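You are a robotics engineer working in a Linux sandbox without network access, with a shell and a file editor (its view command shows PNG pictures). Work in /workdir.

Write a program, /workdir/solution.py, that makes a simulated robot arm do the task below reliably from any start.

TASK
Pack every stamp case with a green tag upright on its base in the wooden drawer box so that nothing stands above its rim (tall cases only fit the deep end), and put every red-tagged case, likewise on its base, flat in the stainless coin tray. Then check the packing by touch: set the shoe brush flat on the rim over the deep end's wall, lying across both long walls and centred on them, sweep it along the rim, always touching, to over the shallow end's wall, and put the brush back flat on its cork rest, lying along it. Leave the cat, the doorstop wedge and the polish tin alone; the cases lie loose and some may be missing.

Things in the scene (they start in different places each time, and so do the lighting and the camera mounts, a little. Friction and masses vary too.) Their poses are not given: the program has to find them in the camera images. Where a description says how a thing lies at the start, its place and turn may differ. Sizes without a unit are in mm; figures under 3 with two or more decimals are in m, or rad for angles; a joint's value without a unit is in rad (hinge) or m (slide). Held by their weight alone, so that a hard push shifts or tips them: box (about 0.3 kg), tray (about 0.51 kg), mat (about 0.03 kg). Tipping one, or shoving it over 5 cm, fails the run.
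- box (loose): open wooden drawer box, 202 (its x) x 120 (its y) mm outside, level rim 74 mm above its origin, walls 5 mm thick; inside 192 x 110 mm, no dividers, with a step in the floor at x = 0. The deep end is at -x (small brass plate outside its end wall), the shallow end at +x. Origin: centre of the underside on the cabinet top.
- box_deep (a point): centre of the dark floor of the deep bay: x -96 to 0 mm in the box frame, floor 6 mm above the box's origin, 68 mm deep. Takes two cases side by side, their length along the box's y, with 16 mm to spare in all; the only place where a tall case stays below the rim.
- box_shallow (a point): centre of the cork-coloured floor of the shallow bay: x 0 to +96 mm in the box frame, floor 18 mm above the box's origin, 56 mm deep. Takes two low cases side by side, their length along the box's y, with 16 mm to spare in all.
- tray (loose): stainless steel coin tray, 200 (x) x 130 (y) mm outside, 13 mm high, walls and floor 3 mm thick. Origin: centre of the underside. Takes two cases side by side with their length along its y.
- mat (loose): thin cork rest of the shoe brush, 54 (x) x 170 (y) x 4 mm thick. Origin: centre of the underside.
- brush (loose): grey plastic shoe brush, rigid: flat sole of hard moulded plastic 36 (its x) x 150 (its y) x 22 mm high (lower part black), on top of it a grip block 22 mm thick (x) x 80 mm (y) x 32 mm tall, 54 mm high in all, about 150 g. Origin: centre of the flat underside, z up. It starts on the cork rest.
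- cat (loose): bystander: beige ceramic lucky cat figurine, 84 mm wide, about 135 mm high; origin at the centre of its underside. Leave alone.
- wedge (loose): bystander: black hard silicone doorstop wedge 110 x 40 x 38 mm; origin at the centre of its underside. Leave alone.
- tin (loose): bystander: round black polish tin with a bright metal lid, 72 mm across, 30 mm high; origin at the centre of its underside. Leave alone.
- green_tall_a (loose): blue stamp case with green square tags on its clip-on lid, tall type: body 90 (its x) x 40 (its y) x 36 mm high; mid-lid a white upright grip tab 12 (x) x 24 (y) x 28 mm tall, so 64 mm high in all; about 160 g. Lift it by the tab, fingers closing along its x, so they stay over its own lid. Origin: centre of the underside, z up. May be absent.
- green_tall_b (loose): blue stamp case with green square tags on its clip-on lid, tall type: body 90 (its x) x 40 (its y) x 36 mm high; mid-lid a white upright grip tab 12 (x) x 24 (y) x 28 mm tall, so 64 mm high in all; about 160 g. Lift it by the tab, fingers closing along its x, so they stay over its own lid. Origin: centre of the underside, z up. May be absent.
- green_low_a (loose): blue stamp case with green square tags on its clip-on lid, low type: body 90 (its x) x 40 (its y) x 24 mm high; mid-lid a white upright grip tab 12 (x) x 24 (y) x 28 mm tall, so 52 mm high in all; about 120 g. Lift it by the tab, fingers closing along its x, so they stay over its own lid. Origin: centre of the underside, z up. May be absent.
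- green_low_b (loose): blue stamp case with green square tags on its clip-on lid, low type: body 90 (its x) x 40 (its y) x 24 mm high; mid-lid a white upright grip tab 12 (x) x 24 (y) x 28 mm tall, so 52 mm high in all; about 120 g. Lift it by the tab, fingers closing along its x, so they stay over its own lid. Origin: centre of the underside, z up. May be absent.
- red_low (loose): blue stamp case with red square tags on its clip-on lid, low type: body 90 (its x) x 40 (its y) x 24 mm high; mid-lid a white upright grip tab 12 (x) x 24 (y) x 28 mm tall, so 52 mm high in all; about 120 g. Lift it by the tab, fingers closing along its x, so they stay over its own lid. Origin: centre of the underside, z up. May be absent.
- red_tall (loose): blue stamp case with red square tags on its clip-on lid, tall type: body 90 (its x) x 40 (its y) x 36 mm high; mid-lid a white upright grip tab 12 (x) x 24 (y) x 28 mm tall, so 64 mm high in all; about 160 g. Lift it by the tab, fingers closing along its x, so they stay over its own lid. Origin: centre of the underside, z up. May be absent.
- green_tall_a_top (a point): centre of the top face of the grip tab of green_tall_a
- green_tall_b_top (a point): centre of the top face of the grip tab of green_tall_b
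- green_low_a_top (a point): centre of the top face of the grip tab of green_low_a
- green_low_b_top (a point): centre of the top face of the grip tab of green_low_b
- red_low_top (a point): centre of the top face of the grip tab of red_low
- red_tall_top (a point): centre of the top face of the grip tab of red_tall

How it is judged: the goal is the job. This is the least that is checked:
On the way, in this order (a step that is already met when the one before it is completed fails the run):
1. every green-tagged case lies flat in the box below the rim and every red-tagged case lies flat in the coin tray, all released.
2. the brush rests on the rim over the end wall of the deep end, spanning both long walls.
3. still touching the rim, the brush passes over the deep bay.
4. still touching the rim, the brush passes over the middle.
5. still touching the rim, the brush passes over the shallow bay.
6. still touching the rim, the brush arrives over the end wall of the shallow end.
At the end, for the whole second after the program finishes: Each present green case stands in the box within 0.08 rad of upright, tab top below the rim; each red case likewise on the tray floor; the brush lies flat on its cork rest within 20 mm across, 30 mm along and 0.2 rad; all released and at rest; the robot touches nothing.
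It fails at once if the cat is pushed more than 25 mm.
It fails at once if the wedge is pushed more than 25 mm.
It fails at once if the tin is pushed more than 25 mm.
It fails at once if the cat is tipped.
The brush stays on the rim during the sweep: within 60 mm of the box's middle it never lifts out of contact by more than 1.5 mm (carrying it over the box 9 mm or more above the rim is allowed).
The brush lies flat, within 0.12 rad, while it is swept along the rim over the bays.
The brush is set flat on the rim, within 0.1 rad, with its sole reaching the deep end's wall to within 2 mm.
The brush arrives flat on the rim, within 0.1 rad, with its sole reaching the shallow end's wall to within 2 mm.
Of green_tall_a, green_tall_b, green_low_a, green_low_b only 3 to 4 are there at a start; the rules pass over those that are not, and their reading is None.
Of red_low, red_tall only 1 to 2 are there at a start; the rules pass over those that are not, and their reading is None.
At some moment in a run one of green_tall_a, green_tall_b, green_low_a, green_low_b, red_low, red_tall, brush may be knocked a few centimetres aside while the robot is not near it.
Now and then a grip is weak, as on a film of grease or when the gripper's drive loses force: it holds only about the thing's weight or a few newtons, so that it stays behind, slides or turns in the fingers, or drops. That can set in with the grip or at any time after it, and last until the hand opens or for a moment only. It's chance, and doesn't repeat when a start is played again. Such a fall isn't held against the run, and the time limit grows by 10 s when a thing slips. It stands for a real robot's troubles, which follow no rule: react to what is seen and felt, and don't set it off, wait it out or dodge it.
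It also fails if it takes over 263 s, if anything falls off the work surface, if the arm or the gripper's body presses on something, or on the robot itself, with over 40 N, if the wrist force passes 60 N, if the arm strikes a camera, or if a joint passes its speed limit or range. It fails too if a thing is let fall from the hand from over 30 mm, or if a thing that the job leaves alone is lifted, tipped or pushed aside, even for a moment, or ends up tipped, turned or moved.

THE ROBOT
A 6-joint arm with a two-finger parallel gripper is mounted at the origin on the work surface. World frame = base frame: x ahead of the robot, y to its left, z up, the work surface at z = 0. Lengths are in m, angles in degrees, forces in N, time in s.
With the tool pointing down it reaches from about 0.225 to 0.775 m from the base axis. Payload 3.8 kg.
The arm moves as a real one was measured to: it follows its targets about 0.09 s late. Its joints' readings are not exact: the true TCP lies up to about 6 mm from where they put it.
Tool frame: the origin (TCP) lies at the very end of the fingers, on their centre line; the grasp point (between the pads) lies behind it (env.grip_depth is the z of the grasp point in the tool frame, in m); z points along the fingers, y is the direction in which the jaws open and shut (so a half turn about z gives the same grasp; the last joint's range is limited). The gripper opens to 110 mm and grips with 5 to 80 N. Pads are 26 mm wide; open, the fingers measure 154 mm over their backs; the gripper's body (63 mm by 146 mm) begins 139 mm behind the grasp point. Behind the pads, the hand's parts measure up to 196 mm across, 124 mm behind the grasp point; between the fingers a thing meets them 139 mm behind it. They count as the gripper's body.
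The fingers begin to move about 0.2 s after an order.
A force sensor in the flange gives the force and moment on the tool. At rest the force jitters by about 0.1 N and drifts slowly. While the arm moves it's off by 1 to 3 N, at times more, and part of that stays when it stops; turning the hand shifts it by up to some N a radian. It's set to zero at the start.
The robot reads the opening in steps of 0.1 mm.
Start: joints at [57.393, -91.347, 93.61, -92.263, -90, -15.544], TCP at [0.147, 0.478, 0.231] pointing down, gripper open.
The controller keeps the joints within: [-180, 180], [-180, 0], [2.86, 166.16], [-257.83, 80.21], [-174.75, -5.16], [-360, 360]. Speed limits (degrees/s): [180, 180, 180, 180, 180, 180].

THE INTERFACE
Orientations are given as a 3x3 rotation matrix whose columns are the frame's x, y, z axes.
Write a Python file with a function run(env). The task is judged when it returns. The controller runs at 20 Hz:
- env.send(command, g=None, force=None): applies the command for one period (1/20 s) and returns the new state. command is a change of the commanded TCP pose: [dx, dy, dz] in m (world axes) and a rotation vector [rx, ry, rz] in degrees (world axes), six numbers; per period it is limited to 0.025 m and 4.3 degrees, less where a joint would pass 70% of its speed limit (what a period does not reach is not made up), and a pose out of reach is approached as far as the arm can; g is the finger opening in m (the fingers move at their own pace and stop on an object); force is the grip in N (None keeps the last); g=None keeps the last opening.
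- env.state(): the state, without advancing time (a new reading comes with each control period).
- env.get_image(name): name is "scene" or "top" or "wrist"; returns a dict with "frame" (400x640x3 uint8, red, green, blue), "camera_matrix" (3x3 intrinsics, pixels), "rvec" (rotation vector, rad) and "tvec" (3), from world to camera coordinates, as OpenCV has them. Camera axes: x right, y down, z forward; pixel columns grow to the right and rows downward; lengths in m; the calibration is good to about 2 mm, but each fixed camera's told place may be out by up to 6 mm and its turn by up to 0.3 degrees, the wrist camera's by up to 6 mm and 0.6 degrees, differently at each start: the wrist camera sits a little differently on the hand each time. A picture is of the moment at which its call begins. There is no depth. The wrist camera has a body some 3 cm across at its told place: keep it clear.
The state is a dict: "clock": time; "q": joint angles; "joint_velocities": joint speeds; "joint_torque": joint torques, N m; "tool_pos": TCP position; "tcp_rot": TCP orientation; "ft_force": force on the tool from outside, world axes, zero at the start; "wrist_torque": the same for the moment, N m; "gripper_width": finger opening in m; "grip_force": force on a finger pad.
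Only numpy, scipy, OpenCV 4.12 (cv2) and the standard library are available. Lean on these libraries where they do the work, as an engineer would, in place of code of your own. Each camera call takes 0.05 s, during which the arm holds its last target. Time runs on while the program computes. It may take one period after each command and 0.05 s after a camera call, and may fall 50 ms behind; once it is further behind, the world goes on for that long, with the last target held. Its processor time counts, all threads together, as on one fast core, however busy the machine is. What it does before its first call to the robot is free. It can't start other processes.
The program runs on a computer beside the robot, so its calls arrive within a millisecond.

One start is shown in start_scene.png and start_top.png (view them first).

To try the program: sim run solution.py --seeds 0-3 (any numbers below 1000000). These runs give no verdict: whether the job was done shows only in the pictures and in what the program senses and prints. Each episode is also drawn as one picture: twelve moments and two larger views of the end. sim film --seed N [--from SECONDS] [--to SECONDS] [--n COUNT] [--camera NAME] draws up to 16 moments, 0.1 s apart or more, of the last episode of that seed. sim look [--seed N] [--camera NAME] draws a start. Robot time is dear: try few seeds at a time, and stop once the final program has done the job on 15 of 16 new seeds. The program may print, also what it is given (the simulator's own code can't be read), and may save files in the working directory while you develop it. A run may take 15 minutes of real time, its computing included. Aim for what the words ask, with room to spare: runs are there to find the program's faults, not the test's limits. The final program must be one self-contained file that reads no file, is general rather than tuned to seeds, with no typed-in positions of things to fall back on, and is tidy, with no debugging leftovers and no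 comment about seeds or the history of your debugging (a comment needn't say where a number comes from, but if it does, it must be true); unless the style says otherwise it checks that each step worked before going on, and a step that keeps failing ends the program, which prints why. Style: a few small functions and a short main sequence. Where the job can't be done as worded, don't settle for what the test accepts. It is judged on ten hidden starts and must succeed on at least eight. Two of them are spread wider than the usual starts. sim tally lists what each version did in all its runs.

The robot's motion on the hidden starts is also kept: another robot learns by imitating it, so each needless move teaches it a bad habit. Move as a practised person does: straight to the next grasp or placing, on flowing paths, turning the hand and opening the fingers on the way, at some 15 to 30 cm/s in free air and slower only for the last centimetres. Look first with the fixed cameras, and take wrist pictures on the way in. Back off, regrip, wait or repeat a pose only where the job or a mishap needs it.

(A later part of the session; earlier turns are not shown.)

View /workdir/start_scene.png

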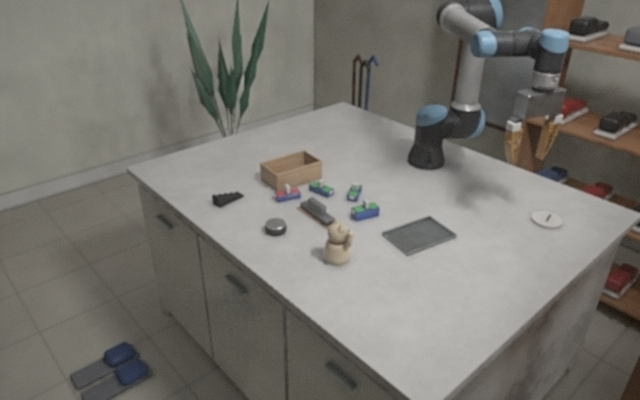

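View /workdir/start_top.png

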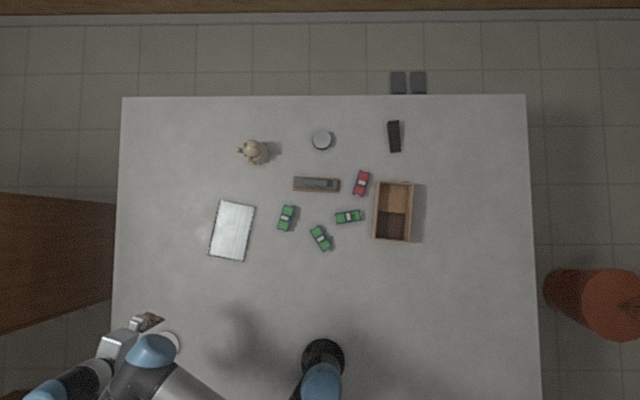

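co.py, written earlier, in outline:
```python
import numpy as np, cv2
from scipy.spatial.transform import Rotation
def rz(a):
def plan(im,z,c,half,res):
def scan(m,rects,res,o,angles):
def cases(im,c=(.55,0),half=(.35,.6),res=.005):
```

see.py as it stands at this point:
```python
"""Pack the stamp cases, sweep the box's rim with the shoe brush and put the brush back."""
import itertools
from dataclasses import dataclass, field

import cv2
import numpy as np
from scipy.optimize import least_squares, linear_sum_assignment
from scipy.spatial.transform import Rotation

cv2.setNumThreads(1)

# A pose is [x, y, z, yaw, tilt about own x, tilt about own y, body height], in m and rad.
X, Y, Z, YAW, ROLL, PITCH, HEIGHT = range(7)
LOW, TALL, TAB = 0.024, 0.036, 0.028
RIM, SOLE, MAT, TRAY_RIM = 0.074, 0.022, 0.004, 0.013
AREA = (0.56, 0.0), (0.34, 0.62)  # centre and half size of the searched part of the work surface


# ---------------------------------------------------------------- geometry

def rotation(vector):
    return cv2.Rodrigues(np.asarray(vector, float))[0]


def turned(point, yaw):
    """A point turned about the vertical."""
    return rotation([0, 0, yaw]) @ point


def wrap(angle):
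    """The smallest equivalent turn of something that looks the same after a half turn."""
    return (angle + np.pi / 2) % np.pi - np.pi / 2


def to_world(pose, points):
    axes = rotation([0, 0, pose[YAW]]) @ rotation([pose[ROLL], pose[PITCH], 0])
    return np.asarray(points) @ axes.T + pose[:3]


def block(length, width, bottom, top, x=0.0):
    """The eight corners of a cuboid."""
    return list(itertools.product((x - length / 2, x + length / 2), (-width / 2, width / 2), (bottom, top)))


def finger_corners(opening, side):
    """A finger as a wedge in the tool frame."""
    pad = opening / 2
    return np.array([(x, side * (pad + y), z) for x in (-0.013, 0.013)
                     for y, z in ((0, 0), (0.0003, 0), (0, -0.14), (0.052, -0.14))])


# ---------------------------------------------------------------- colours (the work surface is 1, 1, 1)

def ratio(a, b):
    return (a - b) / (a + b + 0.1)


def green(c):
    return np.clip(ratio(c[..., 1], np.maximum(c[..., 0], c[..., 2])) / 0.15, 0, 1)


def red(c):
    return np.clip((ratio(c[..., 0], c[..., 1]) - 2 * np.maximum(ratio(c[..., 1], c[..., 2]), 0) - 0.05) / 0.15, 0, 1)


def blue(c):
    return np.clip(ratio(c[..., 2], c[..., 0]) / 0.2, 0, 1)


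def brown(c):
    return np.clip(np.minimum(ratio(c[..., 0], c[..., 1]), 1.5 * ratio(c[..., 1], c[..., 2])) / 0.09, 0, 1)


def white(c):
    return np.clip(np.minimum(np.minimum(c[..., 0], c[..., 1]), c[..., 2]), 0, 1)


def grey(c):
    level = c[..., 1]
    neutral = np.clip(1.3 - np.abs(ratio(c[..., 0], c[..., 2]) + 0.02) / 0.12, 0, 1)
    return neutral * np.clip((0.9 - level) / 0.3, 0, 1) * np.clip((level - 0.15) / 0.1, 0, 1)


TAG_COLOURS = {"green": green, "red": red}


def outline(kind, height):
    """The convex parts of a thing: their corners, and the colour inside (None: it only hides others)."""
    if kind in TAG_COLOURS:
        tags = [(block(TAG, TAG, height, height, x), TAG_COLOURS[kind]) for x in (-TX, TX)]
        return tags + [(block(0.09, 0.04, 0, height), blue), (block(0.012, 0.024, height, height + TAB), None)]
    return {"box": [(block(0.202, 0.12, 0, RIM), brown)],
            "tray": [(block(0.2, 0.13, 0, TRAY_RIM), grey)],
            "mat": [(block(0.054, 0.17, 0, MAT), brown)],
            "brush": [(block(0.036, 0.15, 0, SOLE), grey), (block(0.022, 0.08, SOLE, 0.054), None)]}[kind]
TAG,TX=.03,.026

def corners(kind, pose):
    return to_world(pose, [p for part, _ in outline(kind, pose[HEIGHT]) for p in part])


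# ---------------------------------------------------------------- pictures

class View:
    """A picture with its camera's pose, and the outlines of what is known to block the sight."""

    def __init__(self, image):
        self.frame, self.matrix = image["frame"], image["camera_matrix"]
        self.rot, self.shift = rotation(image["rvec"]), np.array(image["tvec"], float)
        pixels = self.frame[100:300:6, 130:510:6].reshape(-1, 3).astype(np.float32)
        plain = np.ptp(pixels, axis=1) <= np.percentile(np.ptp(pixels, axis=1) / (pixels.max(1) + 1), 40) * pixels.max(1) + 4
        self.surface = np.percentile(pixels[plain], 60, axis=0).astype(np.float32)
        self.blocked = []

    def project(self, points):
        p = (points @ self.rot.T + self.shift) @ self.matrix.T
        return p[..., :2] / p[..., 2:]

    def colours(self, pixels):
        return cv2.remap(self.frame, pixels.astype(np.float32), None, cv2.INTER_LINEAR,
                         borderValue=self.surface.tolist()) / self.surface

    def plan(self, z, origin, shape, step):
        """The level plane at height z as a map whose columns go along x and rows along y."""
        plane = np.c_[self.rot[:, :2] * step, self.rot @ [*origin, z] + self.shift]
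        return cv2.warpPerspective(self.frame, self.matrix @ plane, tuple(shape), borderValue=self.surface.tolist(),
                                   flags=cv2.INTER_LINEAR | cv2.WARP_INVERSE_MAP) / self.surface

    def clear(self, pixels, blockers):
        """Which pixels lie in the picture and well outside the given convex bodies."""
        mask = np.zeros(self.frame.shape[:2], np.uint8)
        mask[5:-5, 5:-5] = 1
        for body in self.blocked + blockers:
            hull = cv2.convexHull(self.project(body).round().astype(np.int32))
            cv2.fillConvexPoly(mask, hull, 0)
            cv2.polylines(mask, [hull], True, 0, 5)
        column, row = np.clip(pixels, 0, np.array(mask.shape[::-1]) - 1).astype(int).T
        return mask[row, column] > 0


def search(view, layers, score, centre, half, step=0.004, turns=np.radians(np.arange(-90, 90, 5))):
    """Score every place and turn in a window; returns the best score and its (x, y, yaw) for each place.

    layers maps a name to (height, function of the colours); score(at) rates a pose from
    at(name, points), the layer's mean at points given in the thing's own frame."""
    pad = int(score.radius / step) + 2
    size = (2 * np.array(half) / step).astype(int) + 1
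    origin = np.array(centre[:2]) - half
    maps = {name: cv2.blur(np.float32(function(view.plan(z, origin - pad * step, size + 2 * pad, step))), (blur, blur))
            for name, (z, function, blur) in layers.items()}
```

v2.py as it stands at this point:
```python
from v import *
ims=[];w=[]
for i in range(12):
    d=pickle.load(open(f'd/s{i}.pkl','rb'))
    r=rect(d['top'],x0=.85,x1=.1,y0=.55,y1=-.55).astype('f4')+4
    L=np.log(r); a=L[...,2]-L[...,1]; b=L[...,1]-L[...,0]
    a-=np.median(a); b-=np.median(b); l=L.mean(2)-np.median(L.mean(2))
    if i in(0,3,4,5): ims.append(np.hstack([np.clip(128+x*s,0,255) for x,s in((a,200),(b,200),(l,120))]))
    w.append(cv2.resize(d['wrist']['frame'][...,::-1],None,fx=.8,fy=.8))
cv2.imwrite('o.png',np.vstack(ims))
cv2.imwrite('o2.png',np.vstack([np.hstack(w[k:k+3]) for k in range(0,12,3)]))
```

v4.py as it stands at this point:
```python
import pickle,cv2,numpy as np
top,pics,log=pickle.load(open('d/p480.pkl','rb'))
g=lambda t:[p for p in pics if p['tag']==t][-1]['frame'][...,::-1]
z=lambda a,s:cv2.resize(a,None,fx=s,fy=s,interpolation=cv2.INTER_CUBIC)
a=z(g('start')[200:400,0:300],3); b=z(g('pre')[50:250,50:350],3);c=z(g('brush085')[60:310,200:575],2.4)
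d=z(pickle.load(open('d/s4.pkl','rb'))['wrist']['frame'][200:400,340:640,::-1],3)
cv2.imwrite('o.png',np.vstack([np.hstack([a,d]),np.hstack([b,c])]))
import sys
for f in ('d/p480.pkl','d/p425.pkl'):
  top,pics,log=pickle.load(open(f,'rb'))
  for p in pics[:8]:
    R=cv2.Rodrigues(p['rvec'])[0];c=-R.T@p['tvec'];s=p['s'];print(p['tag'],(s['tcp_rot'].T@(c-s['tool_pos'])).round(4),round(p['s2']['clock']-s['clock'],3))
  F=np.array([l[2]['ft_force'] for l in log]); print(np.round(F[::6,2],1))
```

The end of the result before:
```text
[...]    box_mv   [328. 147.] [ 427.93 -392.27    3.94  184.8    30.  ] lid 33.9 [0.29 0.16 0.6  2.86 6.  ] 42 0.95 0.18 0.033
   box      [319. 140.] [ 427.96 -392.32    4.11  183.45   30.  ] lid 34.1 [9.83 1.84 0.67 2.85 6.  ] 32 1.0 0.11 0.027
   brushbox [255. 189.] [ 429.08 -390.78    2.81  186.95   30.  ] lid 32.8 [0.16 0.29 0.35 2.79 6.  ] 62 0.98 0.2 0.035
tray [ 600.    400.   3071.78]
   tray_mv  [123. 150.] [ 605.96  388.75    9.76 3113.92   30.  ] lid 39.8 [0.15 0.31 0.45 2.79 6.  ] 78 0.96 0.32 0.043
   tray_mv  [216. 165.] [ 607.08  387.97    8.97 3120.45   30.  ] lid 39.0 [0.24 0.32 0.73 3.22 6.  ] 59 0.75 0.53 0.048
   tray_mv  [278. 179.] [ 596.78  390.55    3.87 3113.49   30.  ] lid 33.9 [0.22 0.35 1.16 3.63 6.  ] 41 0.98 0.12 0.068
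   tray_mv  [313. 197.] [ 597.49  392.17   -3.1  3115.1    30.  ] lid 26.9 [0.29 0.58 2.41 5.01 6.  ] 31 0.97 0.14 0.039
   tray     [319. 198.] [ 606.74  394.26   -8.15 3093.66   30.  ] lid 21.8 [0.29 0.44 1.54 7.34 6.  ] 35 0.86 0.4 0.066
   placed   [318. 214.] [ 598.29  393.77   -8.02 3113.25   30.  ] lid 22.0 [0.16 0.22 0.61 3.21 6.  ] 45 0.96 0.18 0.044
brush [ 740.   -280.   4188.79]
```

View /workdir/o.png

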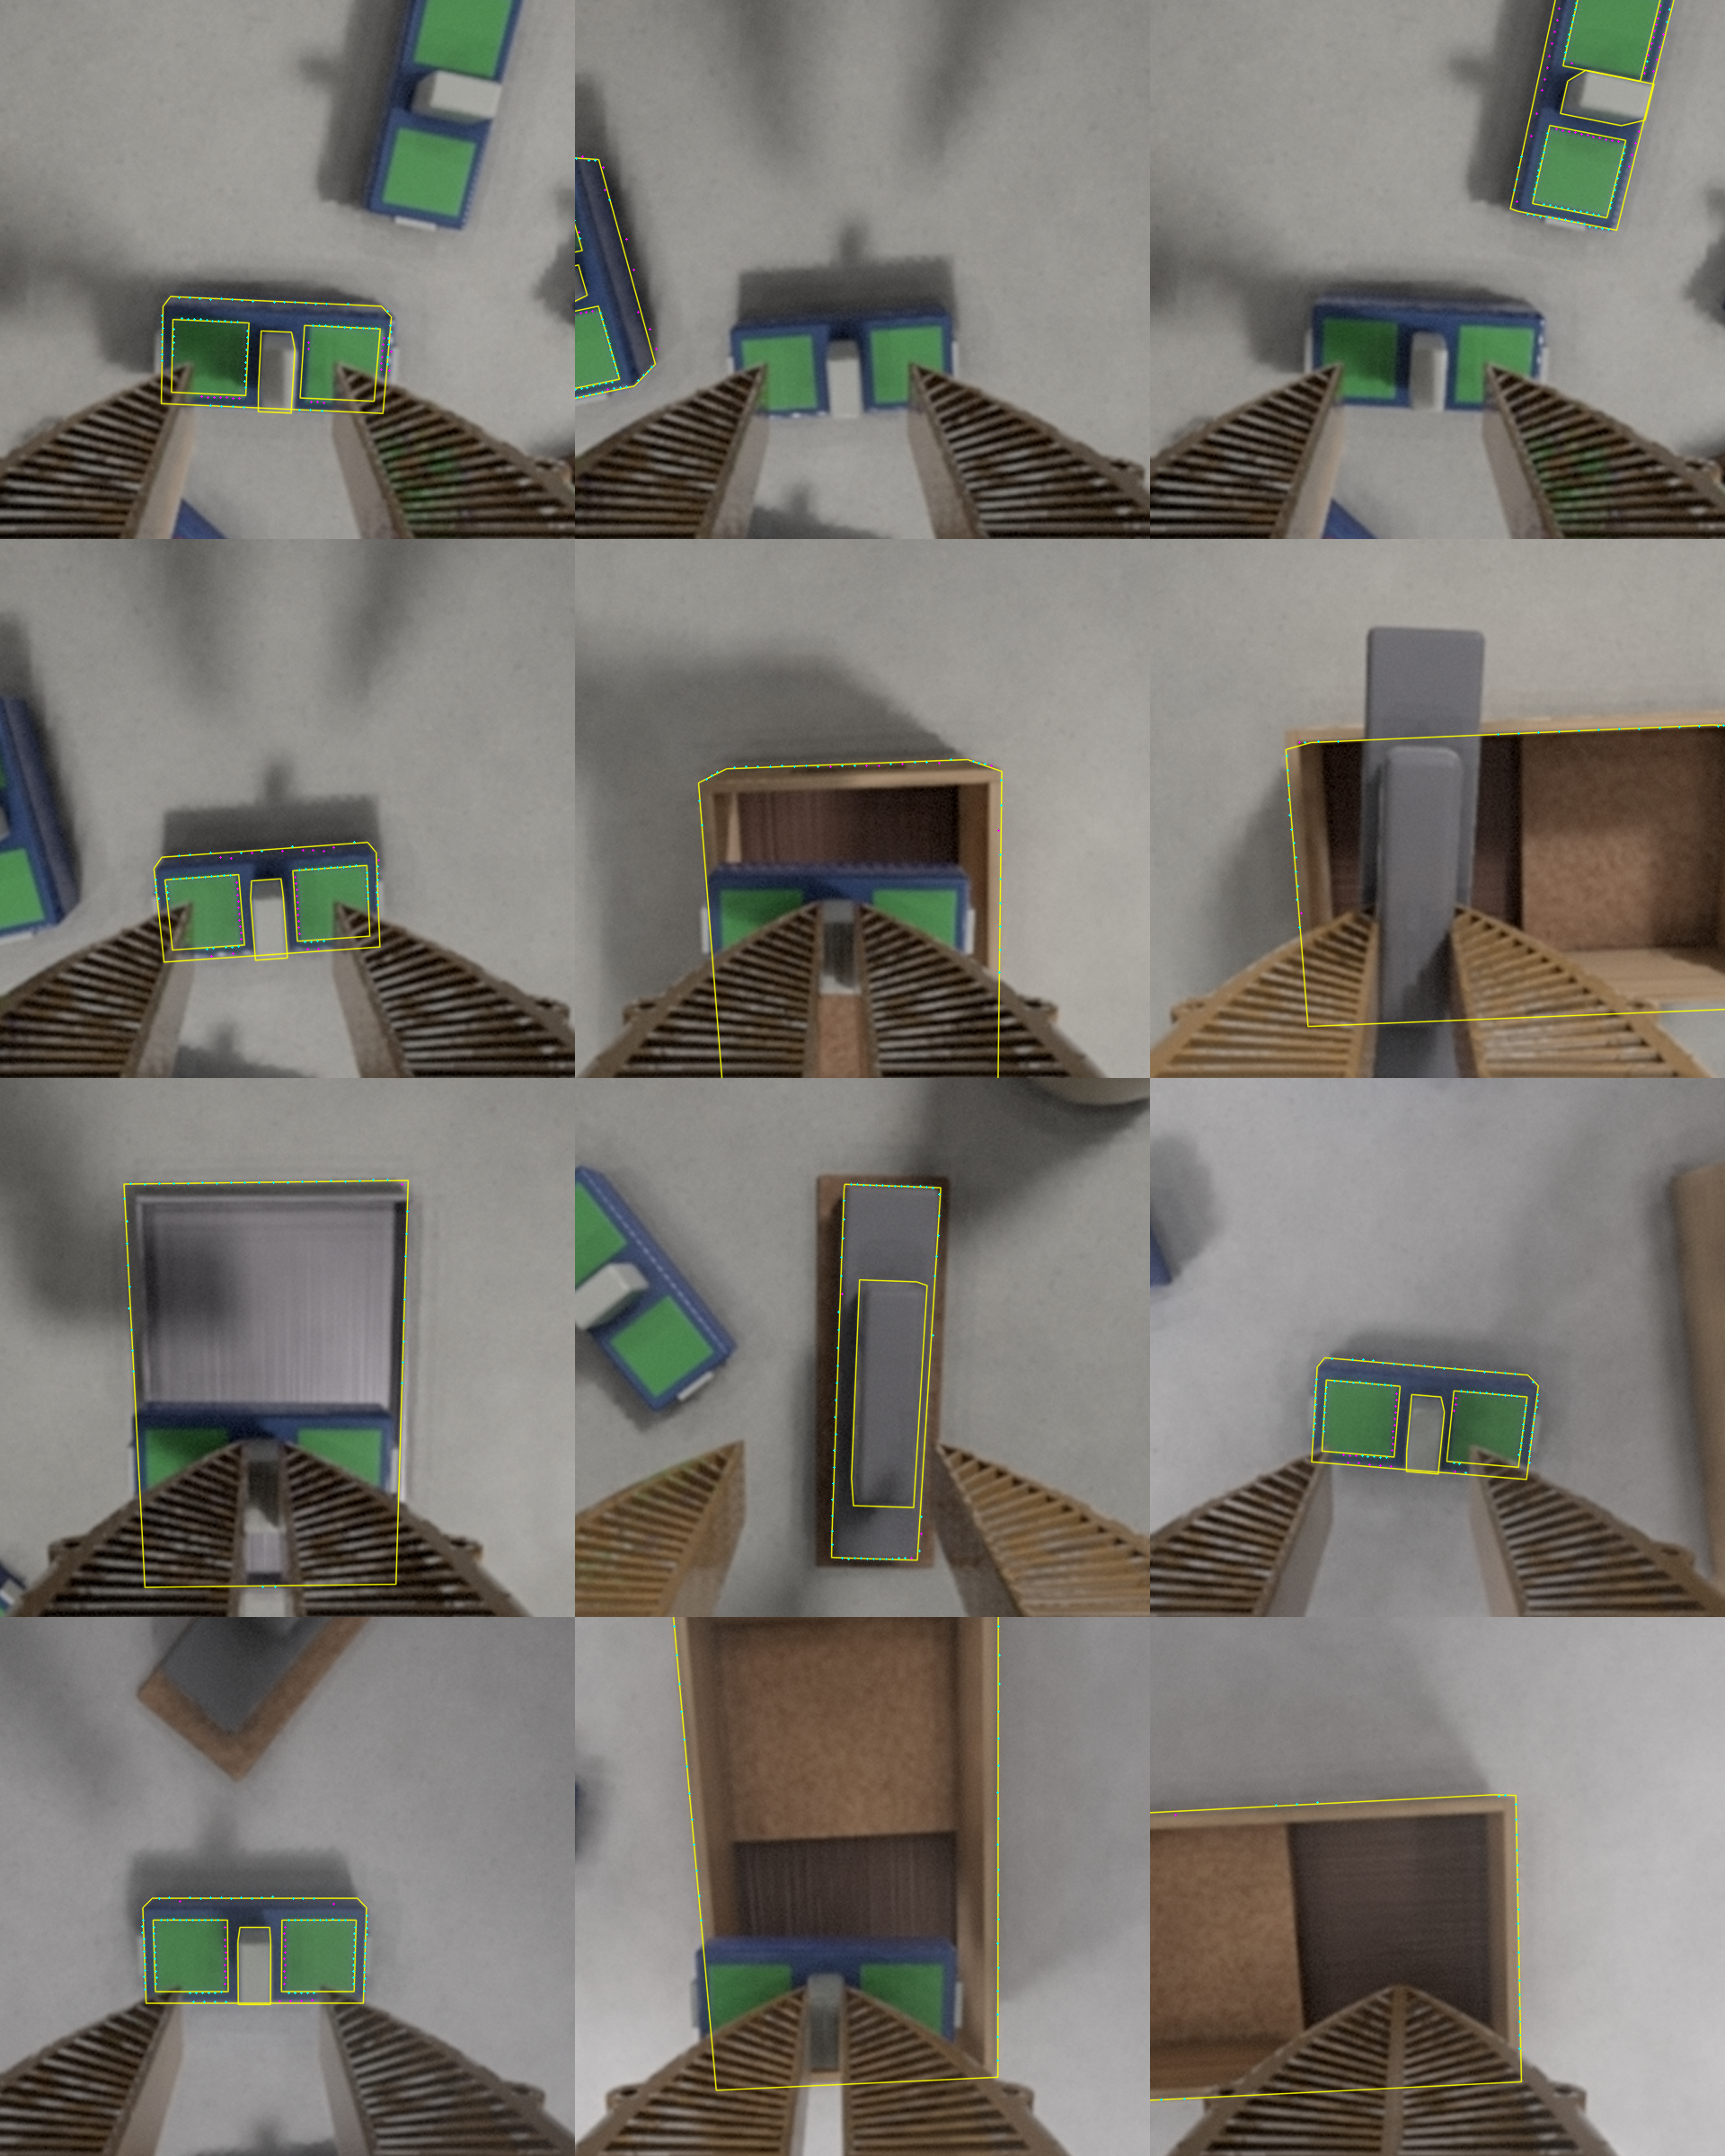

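```bash
cd /workdir; cat > see.py <<'E'
"""Pack the stamp cases, sweep the box's rim with the shoe brush and put the brush back.

The top camera finds everything to about a centimetre. The wrist camera, aligned on the fingers
in its own picture, then fits the known shapes on the way in. Setting down and sweeping go by touch.
"""
import itertools
from dataclasses import dataclass

import cv2
import numpy as np
from scipy.optimize import linear_sum_assignment
from scipy.spatial.transform import Rotation

cv2.setNumThreads(1)

# A pose is [x, y, z, yaw, tilt about y, tilt about x] in m and rad; all zero angles mean upright.
X, Y, Z, YAW, PITCH, ROLL = range(6)
LOW, TALL, TAB = 0.024, 0.036, 0.028
TAG, TAG_X = 0.029, 0.0265
RIM, SOLE, MAT = 0.074, 0.022, 0.004
AREA = (0.55, 0.0), (0.33, 0.6)  # centre and half size of the part of the work surface searched


# ---------------------------------------------------------------- geometry

def rotation(vector):
    return cv2.Rodrigues(np.array(vector, float))[0]


def axes(pose):
    return rotation([0, 0, pose[YAW]]) @ rotation([0, pose[PITCH], 0]) @ rotation([pose[ROLL], 0, 0])


def to_world(pose, points):
    return np.asarray(points) @ axes(pose).T + pose[:3]


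def make_pose(position, rot):
    return np.r_[position, Rotation.from_matrix(rot).as_euler("ZYX")]


def compose(frame, local):
    return make_pose(to_world(frame, local[:3]), axes(frame) @ axes(local))


def relative(frame, pose):
    """A pose as seen from a frame."""
    return make_pose((pose[:3] - frame[:3]) @ axes(frame), axes(frame).T @ axes(pose))


def upright(x=0.0, y=0.0, z=0.0, yaw=0.0):
    return np.array([x, y, z, yaw, 0.0, 0.0])


def distance(a, b):
    return np.hypot(a[X] - b[X], a[Y] - b[Y])


def tilt(pose):
    return np.arccos(np.clip(axes(pose)[2, 2], -1, 1))


def block(length, width, bottom, top, x=0.0):
    """The eight corners of a cuboid."""
    return np.array(list(itertools.product((x - length / 2, x + length / 2), (-width / 2, width / 2), (bottom, top))))


def fingers(opening):
    """The two fingers as wedges in the hand's frame: origin at the TCP, z up, jaws along y."""
    section = ((0, 0), (0.0003, 0), (0, 0.14), (0.052, 0.14))
    return [np.array([(x, side * (opening / 2 + y), z) for x in (-0.013, 0.013) for y, z in section])
            for side in (-1, 1)]


# ---------------------------------------------------------------- colours, with the work surface at (1, 1, 1)

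@dataclass(frozen=True)
class Colour:
    """A colour told by a difference of channels, which shadows on the grey surface do not have."""
    weights: tuple
    start: float
    full: float

    def linear(self, rgb):
        return rgb @ np.float32(self.weights)

    def __call__(self, rgb):
        share = self.linear(rgb) / (rgb @ np.float32([1, 1, 1]) + 0.15)
        return np.clip((share - self.start) / (self.full - self.start), 0, 1)


GREEN = Colour((-0.6, 1, -0.4), 0.07, 0.17)
RED = Colour((1, -1.9, 0.9), 0.11, 0.24)
BLUE = Colour((-0.4, -0.6, 1), 0.01, 0.13)
BROWN = Colour((0.8, 0.2, -1), 0.02, 0.11)
TAGS = {"green": GREEN, "red": RED}


def bright(rgb):
    return np.clip(np.minimum(rgb[..., 0], rgb[..., 1]), 0, 1)


def grey(rgb):
    """The brush's dark, neutral plastic."""
    level = rgb[..., 1]
    neutral = np.clip(1.3 - np.abs(rgb[..., 0] / (rgb[..., 2] + 0.02) - 0.92) / 0.25, 0, 1)
    return neutral * np.clip((0.95 - level) / 0.35, 0, 1) * np.clip((level - 0.13) / 0.12, 0, 1)


def finger_colour(rgb):
    return np.maximum(BROWN(rgb), np.clip((0.8 - rgb[..., 1]) / 0.4, 0, 1))


def parts(kind, height=0.0):
    """A thing's convex parts, each with the colour inside its outline (None: it only hides others)."""
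    if kind in TAGS:
        tags = [(block(TAG, TAG, height, height, x), TAGS[kind]) for x in (-TAG_X, TAG_X)]
        return tags + [(block(0.09, 0.04, 0, height), BLUE), (block(0.012, 0.024, height, height + TAB), None)]
    if kind == "box":
        return [(block(0.202, 0.12, 0, RIM), BROWN), (np.array([(0, -0.035, 0.018), (0, 0.035, 0.018)]), bright)]
    if kind == "brush":
        return [(block(0.036, 0.15, 0, SOLE), grey), (block(0.022, 0.08, SOLE, 0.054), None)]
    return [(block(0.054, 0.17, 0, MAT), BROWN)]


# ---------------------------------------------------------------- pictures

class View:
    """A picture with its camera's pose and the bodies known to block the sight."""

    def __init__(self, image):
        self.frame, self.matrix = image["frame"], image["camera_matrix"]
        self.rot, self.shift = rotation(image["rvec"]), np.array(image["tvec"], float)
        self.blockers = []
        pixels = self.frame[100:300:6, 130:510:6].reshape(-1, 3).astype(np.float32)
        saturation = np.ptp(pixels, axis=1) / (pixels.max(axis=1) + 1)
        plain = saturation <= max(0.12, np.percentile(saturation, 15))
        self.surface = np.percentile(pixels[plain], 65, axis=0).astype(np.float32)

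    def project(self, points):
        p = (points @ self.rot.T + self.shift) @ self.matrix.T
        return p[..., :2] / p[..., 2:]

    def colours(self, pixels):
        return cv2.remap(self.frame, pixels.astype(np.float32), None, cv2.INTER_LINEAR,
                         borderMode=cv2.BORDER_REPLICATE) / self.surface

    def open_pixels(self, bodies=()):
        """A mask of the pixels well away from the border, the blockers and the given bodies."""
        mask = np.zeros(self.frame.shape[:2], np.uint8)
        mask[4:-4, 4:-4] = 1
        for body in [*self.blockers, *bodies]:
            hull = cv2.convexHull(self.project(body).round().astype(np.int32))
            cv2.fillConvexPoly(mask, hull, 0)
            cv2.polylines(mask, [hull], True, 0, 5)
        return mask


class Plan:
    """A window of the work surface in plan view, for searching over places and turns."""

    def __init__(self, view, centre, half, margin, step=0.004):
        self.view, self.step, self.pad = view, step, int(margin / step) + 1
        self.origin = np.array(centre[:2]) - half
        self.size = (2 * np.broadcast_to(half, 2) / step).astype(int) + 1

    def rgb(self, z):
        view, corner = self.view, [*(self.origin - self.pad * self.step), z]
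        warp = view.matrix @ np.c_[view.rot[:, :2] * self.step, view.rot @ corner + view.shift]
        return cv2.warpPerspective(view.frame, warp, tuple(self.size + 2 * self.pad), borderValue=view.surface.tolist(),
                                   flags=cv2.INTER_LINEAR | cv2.WARP_INVERSE_MAP) / view.surface

    def blur(self, layer, width):
        return cv2.GaussianBlur(np.float32(layer), (0, 0), width / self.step)

    def search(self, cues, turn_step=6):
        """Candidates (score, pose), best first. A cue is a layer and the thing's points at which it should be 1."""
        yaws, scores = np.radians(np.arange(-90, 90, turn_step)), []
        for yaw in yaws:
            turn, score = rotation([0, 0, yaw])[:2, :2].T / self.step, 1.0
            for layer, points in cues:
                shifts = np.rint(points @ turn).astype(int) + self.pad
                score = score * sum(layer[j:j + self.size[1], i:i + self.size[0]] for i, j in shifts) / len(shifts)
            scores.append(score)
        scores = np.array(scores)
        best = scores.max(axis=0)
        rows, columns = np.nonzero((best == cv2.dilate(best, np.ones((7, 7)))) & (best > 0.02))
        found = [(best[j, i], upright(*(self.origin + self.step * np.array([i, j])), 0, yaws[scores[:, j, i].argmax()]))
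                 for j, i in zip(rows, columns)]
        return sorted(found, key=lambda candidate: -candidate[0])


def grid(xs, ys):
    return np.array(list(itertools.product(xs, ys)), float)


def find_cases(view, kind, centre, half, z=0.0):
    """Poses of the cases of one colour: two tags with the white tab between them."""
    plan = Plan(view, centre, half, 0.05)
    tag = plan.blur(TAGS[kind](plan.rgb(z + 0.03)), 0.005)
    tab = plan.blur(0.3 + 0.7 * bright(plan.rgb(z + 0.055)), 0.003)
    found, taken = [], []
    for score, pose in plan.search([(tag, grid([-TAG_X], [0])), (tag, grid([TAG_X], [0])),
                                    (1 - tag, grid([0], [0])), (tab, grid([0], [-0.005, 0.005]))], 10):
        tags = to_world(pose, [(-TAG_X, 0, 0), (TAG_X, 0, 0)])
        if score > 0.1 and all(distance(a, b) > 0.022 for a in tags for b in taken):
            found.append(pose + upright(z=z))
            taken.extend(tags)
    return found


def find_brush(view, centre, half, z=0.0):
    plan = Plan(view, centre, half, 0.095)
    dark = plan.blur(grey(plan.rgb(z + 0.025)), 0.002)
    cues = [(dark, grid([-0.01, 0.01], ys)) for ys in ([-0.066, -0.05], [-0.025, 0, 0.025], [0.05, 0.066])]
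    cues += [(1 - 0.8 * dark, grid([-0.026, 0.026], [-0.06, -0.02, 0.02, 0.06])), (1 - 0.6 * dark, grid([0], [-0.083, 0.083]))]
    return [pose + upright(z=z) for score, pose in plan.search(cues)[:1] if score > 0.12]


def find_mat(view, centre, half, step=0.004):
    """The cork rest, by the border that shows even with the brush on it."""
    plan = Plan(view, centre, half, 0.105, step)
    rgb = plan.rgb(MAT)
    cork, dark = plan.blur(BROWN(rgb), 0.002), plan.blur(np.clip((1 - rgb[..., 1]) / 0.4, 0, 1), 0.002)
    border = np.r_[grid([-0.022, 0.022], [-0.07, -0.025, 0.025, 0.07]), grid([0], [-0.08, 0.08])]
    around = np.r_[grid([-0.035, 0.035], [-0.06, 0, 0.06]), grid([0], [-0.094, 0.094])]
    cues = [(cork, border), (1 - cork, around), (dark, grid([0], [-0.065, -0.04])), (dark, grid([0], [0.04, 0.065]))]
    return [pose for score, pose in plan.search(cues)[:1] if score > 0.1]


def find_tray(view):
    """The tray: a rectangle of colourless edges around a plain floor."""
    plan = Plan(view, *AREA, 0.125, 0.005)
    rgb, square = plan.rgb(0.01), np.ones((3, 3))
    edge = np.clip(cv2.morphologyEx(np.log(rgb[..., 1] + 0.05), cv2.MORPH_GRADIENT, square) / 0.2, 0, 1)
    edge = plan.blur(edge * (1 - cv2.dilate(BROWN(rgb), square)), 0.004)
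    cues = [(edge, grid([-0.07, -0.025, 0.025, 0.07], [y])) for y in (-0.063, 0.063)]
    cues += [(edge, grid([x], [-0.04, 0, 0.04])) for x in (-0.098, 0.098)]
    cues += [(1 - 0.7 * edge, grid([-0.06, 0, 0.06], [-0.03, 0.03]))]
    return [pose for score, pose in plan.search(cues, 4)[:1] if score > 0.1]


def find_box_and_cat(view):
    """The largest brown patch is the box, with its dark floor at -x; the cat is the largest pale one."""
    plan = Plan(view, *AREA, 0.0)
    rgb = plan.rgb(0.06)
    brown = cv2.morphologyEx(np.uint8(BROWN(rgb) > 0.4), cv2.MORPH_OPEN, np.ones((5, 5)))
    boxes, cats = [], []
    for contour in sorted(cv2.findContours(brown, cv2.RETR_EXTERNAL, cv2.CHAIN_APPROX_SIMPLE)[0],
                          key=cv2.contourArea, reverse=True):
        centre, (length, width), angle = cv2.minAreaRect(contour)
        place = plan.origin + (np.array(centre) - plan.pad) * plan.step
        pose = upright(*place, 0, np.radians(angle + 90 * (width > length)))
        short, long = sorted((length * plan.step, width * plan.step))
        if 0.11 < short < 0.18 and 0.18 < long < 0.25:
            floor = view.colours(view.project(to_world(pose, [[(-0.05, 0, 0.01), (0.05, 0, 0.02)]])))[0, :, 1]
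            boxes.append(pose + upright(yaw=np.pi * (floor[0] > floor[1])))
        elif short > 0.045 and long < 0.14:
            cats.append(pose)
    return boxes[:1], cats[:1]


# ---------------------------------------------------------------- fitting shapes to edges

def outline_samples(view, shape):
    """Points along each part's outline, as weights on the corners, with outward normals and part numbers."""
    pixels = view.project(np.vstack([corners for corners, _ in shape]))
    weights, normals, owners, first = [], [], [], 0
    for number, (corners, colour) in enumerate(shape):
        hull = first + cv2.convexHull(np.float32(pixels[first:first + len(corners)]), returnPoints=False).ravel()
        sides = zip(hull, np.roll(hull, -1)) if len(corners) > 2 else [(first, first + 1)]
        for a, b in sides if colour else ():
            along = pixels[b] - pixels[a]
            length = np.hypot(*along) + 1e-9
            for share in np.arange(4, length - 3, max(3.5, length / 24)) / length:
                weights.append(np.bincount([a, b], [1 - share, share], len(pixels)))
                normals.append((along[1] / length, -along[0] / length))
                owners.append(number)
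        first += len(corners)
    return np.reshape(weights, (-1, len(pixels))), np.reshape(normals, (-1, 2)), np.array(owners)


def edge_offsets(view, pixels, normals, colour, reach):
    """How far outward of each pixel the colour ends (NaN where it does not, within reach)."""
    steps = np.arange(-reach - 1, reach + 1.1, 0.5)
    line, sideways = pixels[:, None] + steps[:, None] * normals[:, None], normals[:, None, ::-1] * [1.3, -1.3]
    rgb = (view.colours(line - sideways) + view.colours(line) + view.colours(line + sideways)) / 3
    steps = steps[2:-2]
    if reach > 3 or isinstance(colour, Colour):
        level = colour(rgb) if reach > 3 else 4 * colour.linear(rgb)
        drop = level[:, :-4] - level[:, 4:]
    else:
        drop = 2 * np.linalg.norm(rgb[:, :-4] - rgb[:, 4:], axis=2)
    peak = (drop * (1 - 0.4 * (steps / max(reach, 8)) ** 2)).argmax(axis=1)
    height = drop[np.arange(len(peak)), peak]
    weight = np.maximum(drop - 0.6 * height[:, None], 0) * (np.abs(steps - steps[peak, None]) < 2.1)
    valid = (height > 0.1) & (peak > 0) & (peak < len(steps) - 1)
    return np.where(valid, weight @ steps / (weight.sum(axis=1) + 1e-9), np.nan)


def fit(view, shape_of, prior, spread, reaches=(16, 8, 4, 3)):
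    """Fit the parameters of shape_of to the picture's edges, searching ever closer to the outline.

    Returns the parameters, their standard errors and the share of the visible outline that matches."""
    def corners(x):
        return np.vstack([corners for corners, _ in shape_of(prior + spread * x)])

    count, x = len(prior), np.zeros(len(prior))
    for reach in reaches:
        shape, points = shape_of(prior + spread * x), corners(x)
        weights, normals, owners = outline_samples(view, shape)
        pixels = view.project(weights @ points)
        mask = view.open_pixels([corners for corners, colour in shape if colour is None])
        seen = mask[tuple(np.clip(pixels[:, ::-1], 0, np.array(mask.shape) - 1).astype(int).T)] > 0
        if seen.sum() < 15:
            return prior, spread, 0.0
        offsets = np.full(len(pixels), np.nan)
        # Blur makes each colour's patches look a little larger or smaller: one more unknown per colour.
        colours = list(dict.fromkeys(colour for _, colour in shape if colour))
        group = np.array([[colour is c for c in colours] for _, colour in shape])[owners] & seen[:, None]
        for colour, members in zip(colours, group.T):
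            if members.any():
                offsets[members] = edge_offsets(view, pixels[members], normals[members], colour, reach)
        slopes = [np.sum((view.project(weights @ corners(x + step)) - pixels) * normals, axis=1) / 0.01
                  for step in 0.01 * np.eye(count)]
        used = np.isfinite(offsets)
        design = np.c_[np.transpose(slopes), 0.3 * group][used]
        solution = np.r_[x, np.zeros(len(colours))]
        wanted = offsets[used] + design @ solution
        for scale in np.geomspace(reach, max(0.6, reach / 6), 6):
            trust = 1 / (1 + ((design @ solution - wanted) / scale) ** 2) ** 2 / max(0.8, reach / 5) ** 2
            information = design.T * trust @ design + np.eye(len(solution))
            solution = np.linalg.solve(information, design.T @ (trust * wanted))
        x = solution[:count]
    errors = np.sqrt(np.diag(np.linalg.inv(information)))[:count] * spread
    return prior + spread * x, errors, np.sum(np.abs(design @ solution - wanted) < 1.2) / seen.sum()


def fit_thing(view, kind, pose, spread, height=0.0, height_spread=0.0, reaches=(16, 8, 4, 3)):
    """Returns the pose followed by the body's height, their standard errors and the matching share."""
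    def shape_of(p):
        rot = axes(p).T
        return [(corners @ rot + p[:3], colour) for corners, colour in parts(kind, p[6])]

    return fit(view, shape_of, np.r_[pose, height], np.r_[spread, height_spread], reaches)


def align_camera(view, hand, opening):
    """The wrist camera's mounting error (shift, rotation vector), from where the fingers appear."""
    told = [to_world(hand, finger) @ view.rot.T + view.shift for finger in fingers(opening)]
    view.rot, view.shift = np.eye(3), np.zeros(3)
    error, _, match = fit(view, lambda e: [(finger @ rotation(e[3:]).T + e[:3], finger_colour) for finger in told],
                          np.zeros(6), np.repeat([0.004, 0.006], 3), (24, 10, 4, 3))
    return error, match
E
cat > t3.py <<'E'
from see import *
import see,pickle,time
np.set_printoptions(precision=1,suppress=True,linewidth=200)
FLIP=np.diag([1.,-1,-1])
def hand(s): return make_pose(s['tool_pos'],s['tcp_rot']@FLIP)
def draw(view,kind,p,im=None):
    if im is None: im=cv2.resize(view.frame[...,::-1],None,fx=2,fy=2,interpolation=cv2.INTER_CUBIC)
    for c,_ in (parts(kind,p[6] if len(p)>6 else .03) if kind!='tray' else [(block(.2,.13,0,.013),0)]): cv2.polylines(im,[cv2.convexHull(((view.project(to_world(p,c))*2+.5)*16).astype('i4'))],True,(0,255,255),1,cv2.LINE_AA,4)
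    return im
def wview(p,m):
    v=View(p); R=rotation(m[3:]); v.rot,v.shift=R@v.rot,R@v.shift+m[:3]; s=p['s']
    v.blockers=[to_world(hand(s),f) for f in fingers(s['gripper_width'])]
    return v
if __name__=='__main__':
  ims=[]
  for i in range(12):
    d=pickle.load(open(f'd/s{i}.pkl','rb')); T=[time.time()]
    m,q=align_camera(View(d['wrist']),hand(d['s']),d['s']['gripper_width']); T.append(time.time())
    v=View(d['top']); g=find_cases(v,'green',*AREA); r=find_cases(v,'red',*AREA);T.append(time.time())
    b,c=find_box_and_cat(v);T.append(time.time()); t=find_tray(v);T.append(time.time()); mat=find_mat(v,*AREA,.005);T.append(time.time()); br=find_brush(v,mat[0],.1,MAT);T.append(time.time())
    print(i,m*1e3,round(q,2),len(g),len(r),len(b),len(c),len(t),len(mat),len(br),np.diff(T)*1e3)
    im=None
    for k,l in (('green',g),('red',r),('box',b),('tray',t),('mat',mat),('brush',br),('mat',c)):
        for p in l: im=draw(v,k,p,im)
    ims.append(im[190:570,330:960])
  cv2.imwrite('o.png',np.vstack([np.hstack(ims[k:k+3]) for k in range(0,12,3)]))
E
cat > t4.py <<'E'
from t3 import *
for fn in ('d/p480.pkl','d/p425.pkl'):
    top,pics,log=pickle.load(open(fn,'rb')); m=align_camera(View(pics[0]),hand(pics[0]['s']),.11046)[0]; print(m*1e3)
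    tv=View(top); import co
    C=sorted([c for c in co.cases(top) if c[0]=='g'],key=lambda c:-c[1])[:2]
    for kind,c,tags in [('green',upright(*c[2][:2],0,c[2][2]),('case_mv','case13','case085','pre')) for c in C]+[('box',find_box_and_cat(tv)[0][0],('box_mv','box','brushbox')),('brush',find_brush(tv,find_mat(tv,*AREA)[0],.1,MAT)[0],('brush13','brush085'))]:
        print(kind,c*1e3); pose=c.copy()
        for p in pics:
            if p['tag'] not in tags: continue
            v=wview(p,m); s=p['s']
            if kind=='box': v.blockers.append(to_world(hand(s),block(.044,.096,-.042,0) if p['tag']!='brushbox' else block(.2,.04,-.03,0)))
            u=v.project(pose[:3])
            if not(40<u[0]<600 and 30<u[1]<(260 if kind=='green' else 330)) or (kind=='brush' and '425' in fn): continue
            t0=time.time(); x=''
            if kind=='green': x=min(find_cases(v,kind,pose,.08),key=lambda q:distance(q,pose))[:4]*1e3
            if kind=='brush': pose=find_brush(v,pose,.08,MAT)[0];x=pose[:4]*1e3
            t1=time.time()
            q,sd,ma=fit_thing(v,kind,pose,[.01,.01,.006,.1,0,0],.03,.008)
            print('  ',p['tag'].ljust(8),u.round(),q[[0,1,2,3,6]]*1e3,'lid',round((q[2]+q[6])*1e3,1),sd[[0,1,2,3,6]]*1e3,round(ma,2),round(t1-t0,3),round(time.time()-t1,3),x)
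            pose[[0,1,3]]=q[[0,1,3]]
            if p['tag']=='pre': last=q.copy(); hp=hand(s)
    h=.024; last[2]+=last[6]-h; g=relative(hp,last[:6]); print('grip',g*1e3)
    for p in pics:
        if p['tag'] in('held0','held','box_mv','box','tray','placed','open'):
            v=wview(p,m); H=hand(p['s']); g0=upright(g[0],0,g[2],np.pi/2)
            q,sd,ma=fit_thing(v,'green',compose(H,g0),[.003,.003,.006,.03,.01,.08],h)
            print('  ',p['tag'].ljust(8),relative(H,q[:6])*1e3,sd*1e3,round(ma,2))
E
python3 t3.py; python3 t4.py
```

View /workdir/o.png

```text
0 [ 2.5  2.2 -2.4 -3.9 -6.7 -7.7] 0.76 3 1 1 0 1 1 0 [ 32.3  90.9   3.8 148.9  51.2  16. ]
1 [ 0.4 -1.  -3.5 -4.7 -3.2  0.9] 0.8 3 1 1 0 1 1 0 [38.3 59.   3.8 69.6 53.2 18.3]
2 [-4.   0.9 -2.1 -5.6 -2.  -5.7] 0.8 4 2 1 0 1 1 1 [34.3 51.7  3.  58.1 39.9 16.4]
3 [0.  3.5 0.6 0.5 5.1 7.7] 0.77 4 2 1 1 1 1 1 [35.1 49.2  4.5 61.8 38.7 16. ]
4 [ 0.7 -3.4  2.5 -2.3 -4.3 -7.1] 0.7 4 2 1 0 1 1 1 [36.1 54.5  4.2 70.7 42.4 17.9]
5 [ 2.   0.6 -5.9 -1.5 -3.  -6.5] 0.76 4 1 1 0 1 1 1 [37.2 57.1  3.7 65.1 41.1 16.6]
6 [ 1.9 -5.3 -0.4  0.2 -1.8  4. ] 0.75 4 2 1 0 1 1 1 [ 25.4  41.    3.2 100.3  49.3  16.7]
7 [-1.5 -0.7 -2.7 -4.6 -0.  -1.2] 0.77 3 1 1 0 1 1 0 [40.9 62.7  4.3 72.7 54.1 18.1]
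8 [-2.5  1.1 -2.4  0.2  3.6 10.1] 0.75 4 2 1 0 1 1 1 [ 38.5  65.3   4.6 110.   52.5  17.8]
9 [-3.   1.8  1.9 -1.2 -5.6 -3.6] 0.79 3 1 1 0 1 1 0 [33.1 48.6  3.9 64.5 47.4 16.8]
10 [ 3.  -0.2 -3.6  0.2 -2.5  0.1] 0.76 4 2 1 0 1 1 1 [28.1 47.3  4.1 82.4 42.3 16.1]
11 [ 0.3  3.1  1.  -2.2  8.4 -1.8] 0.72 4 2 1 0 1 1 1 [29.8 52.7  3.3 95.7 46.2 17. ]
[ 0.8 -0.9 -3.6 -4.2 -4.3  2.8]
Traceback (most recent call last):
  File "/workdir/t4.py", line 6, in <module>
    for kind,c,tags in [('green',upright(*c[2][:2],0,c[2][2]),('case_mv','case13','case085','pre')) for c in C]+[('box',find_box_and_cat(tv)[0][0],('box_mv','box','brushbox')),('brush',find_brush(tv,find_mat(tv,*AREA)[0],.1,MAT)[0],('brush13','brush085'))]:
                                                                                                                                                                                         ~~~~~~~~~~~~~~~~~~~~~~~~~~~~~~~~~~~~~~~~~~~^^^
IndexError: list index out of range
```

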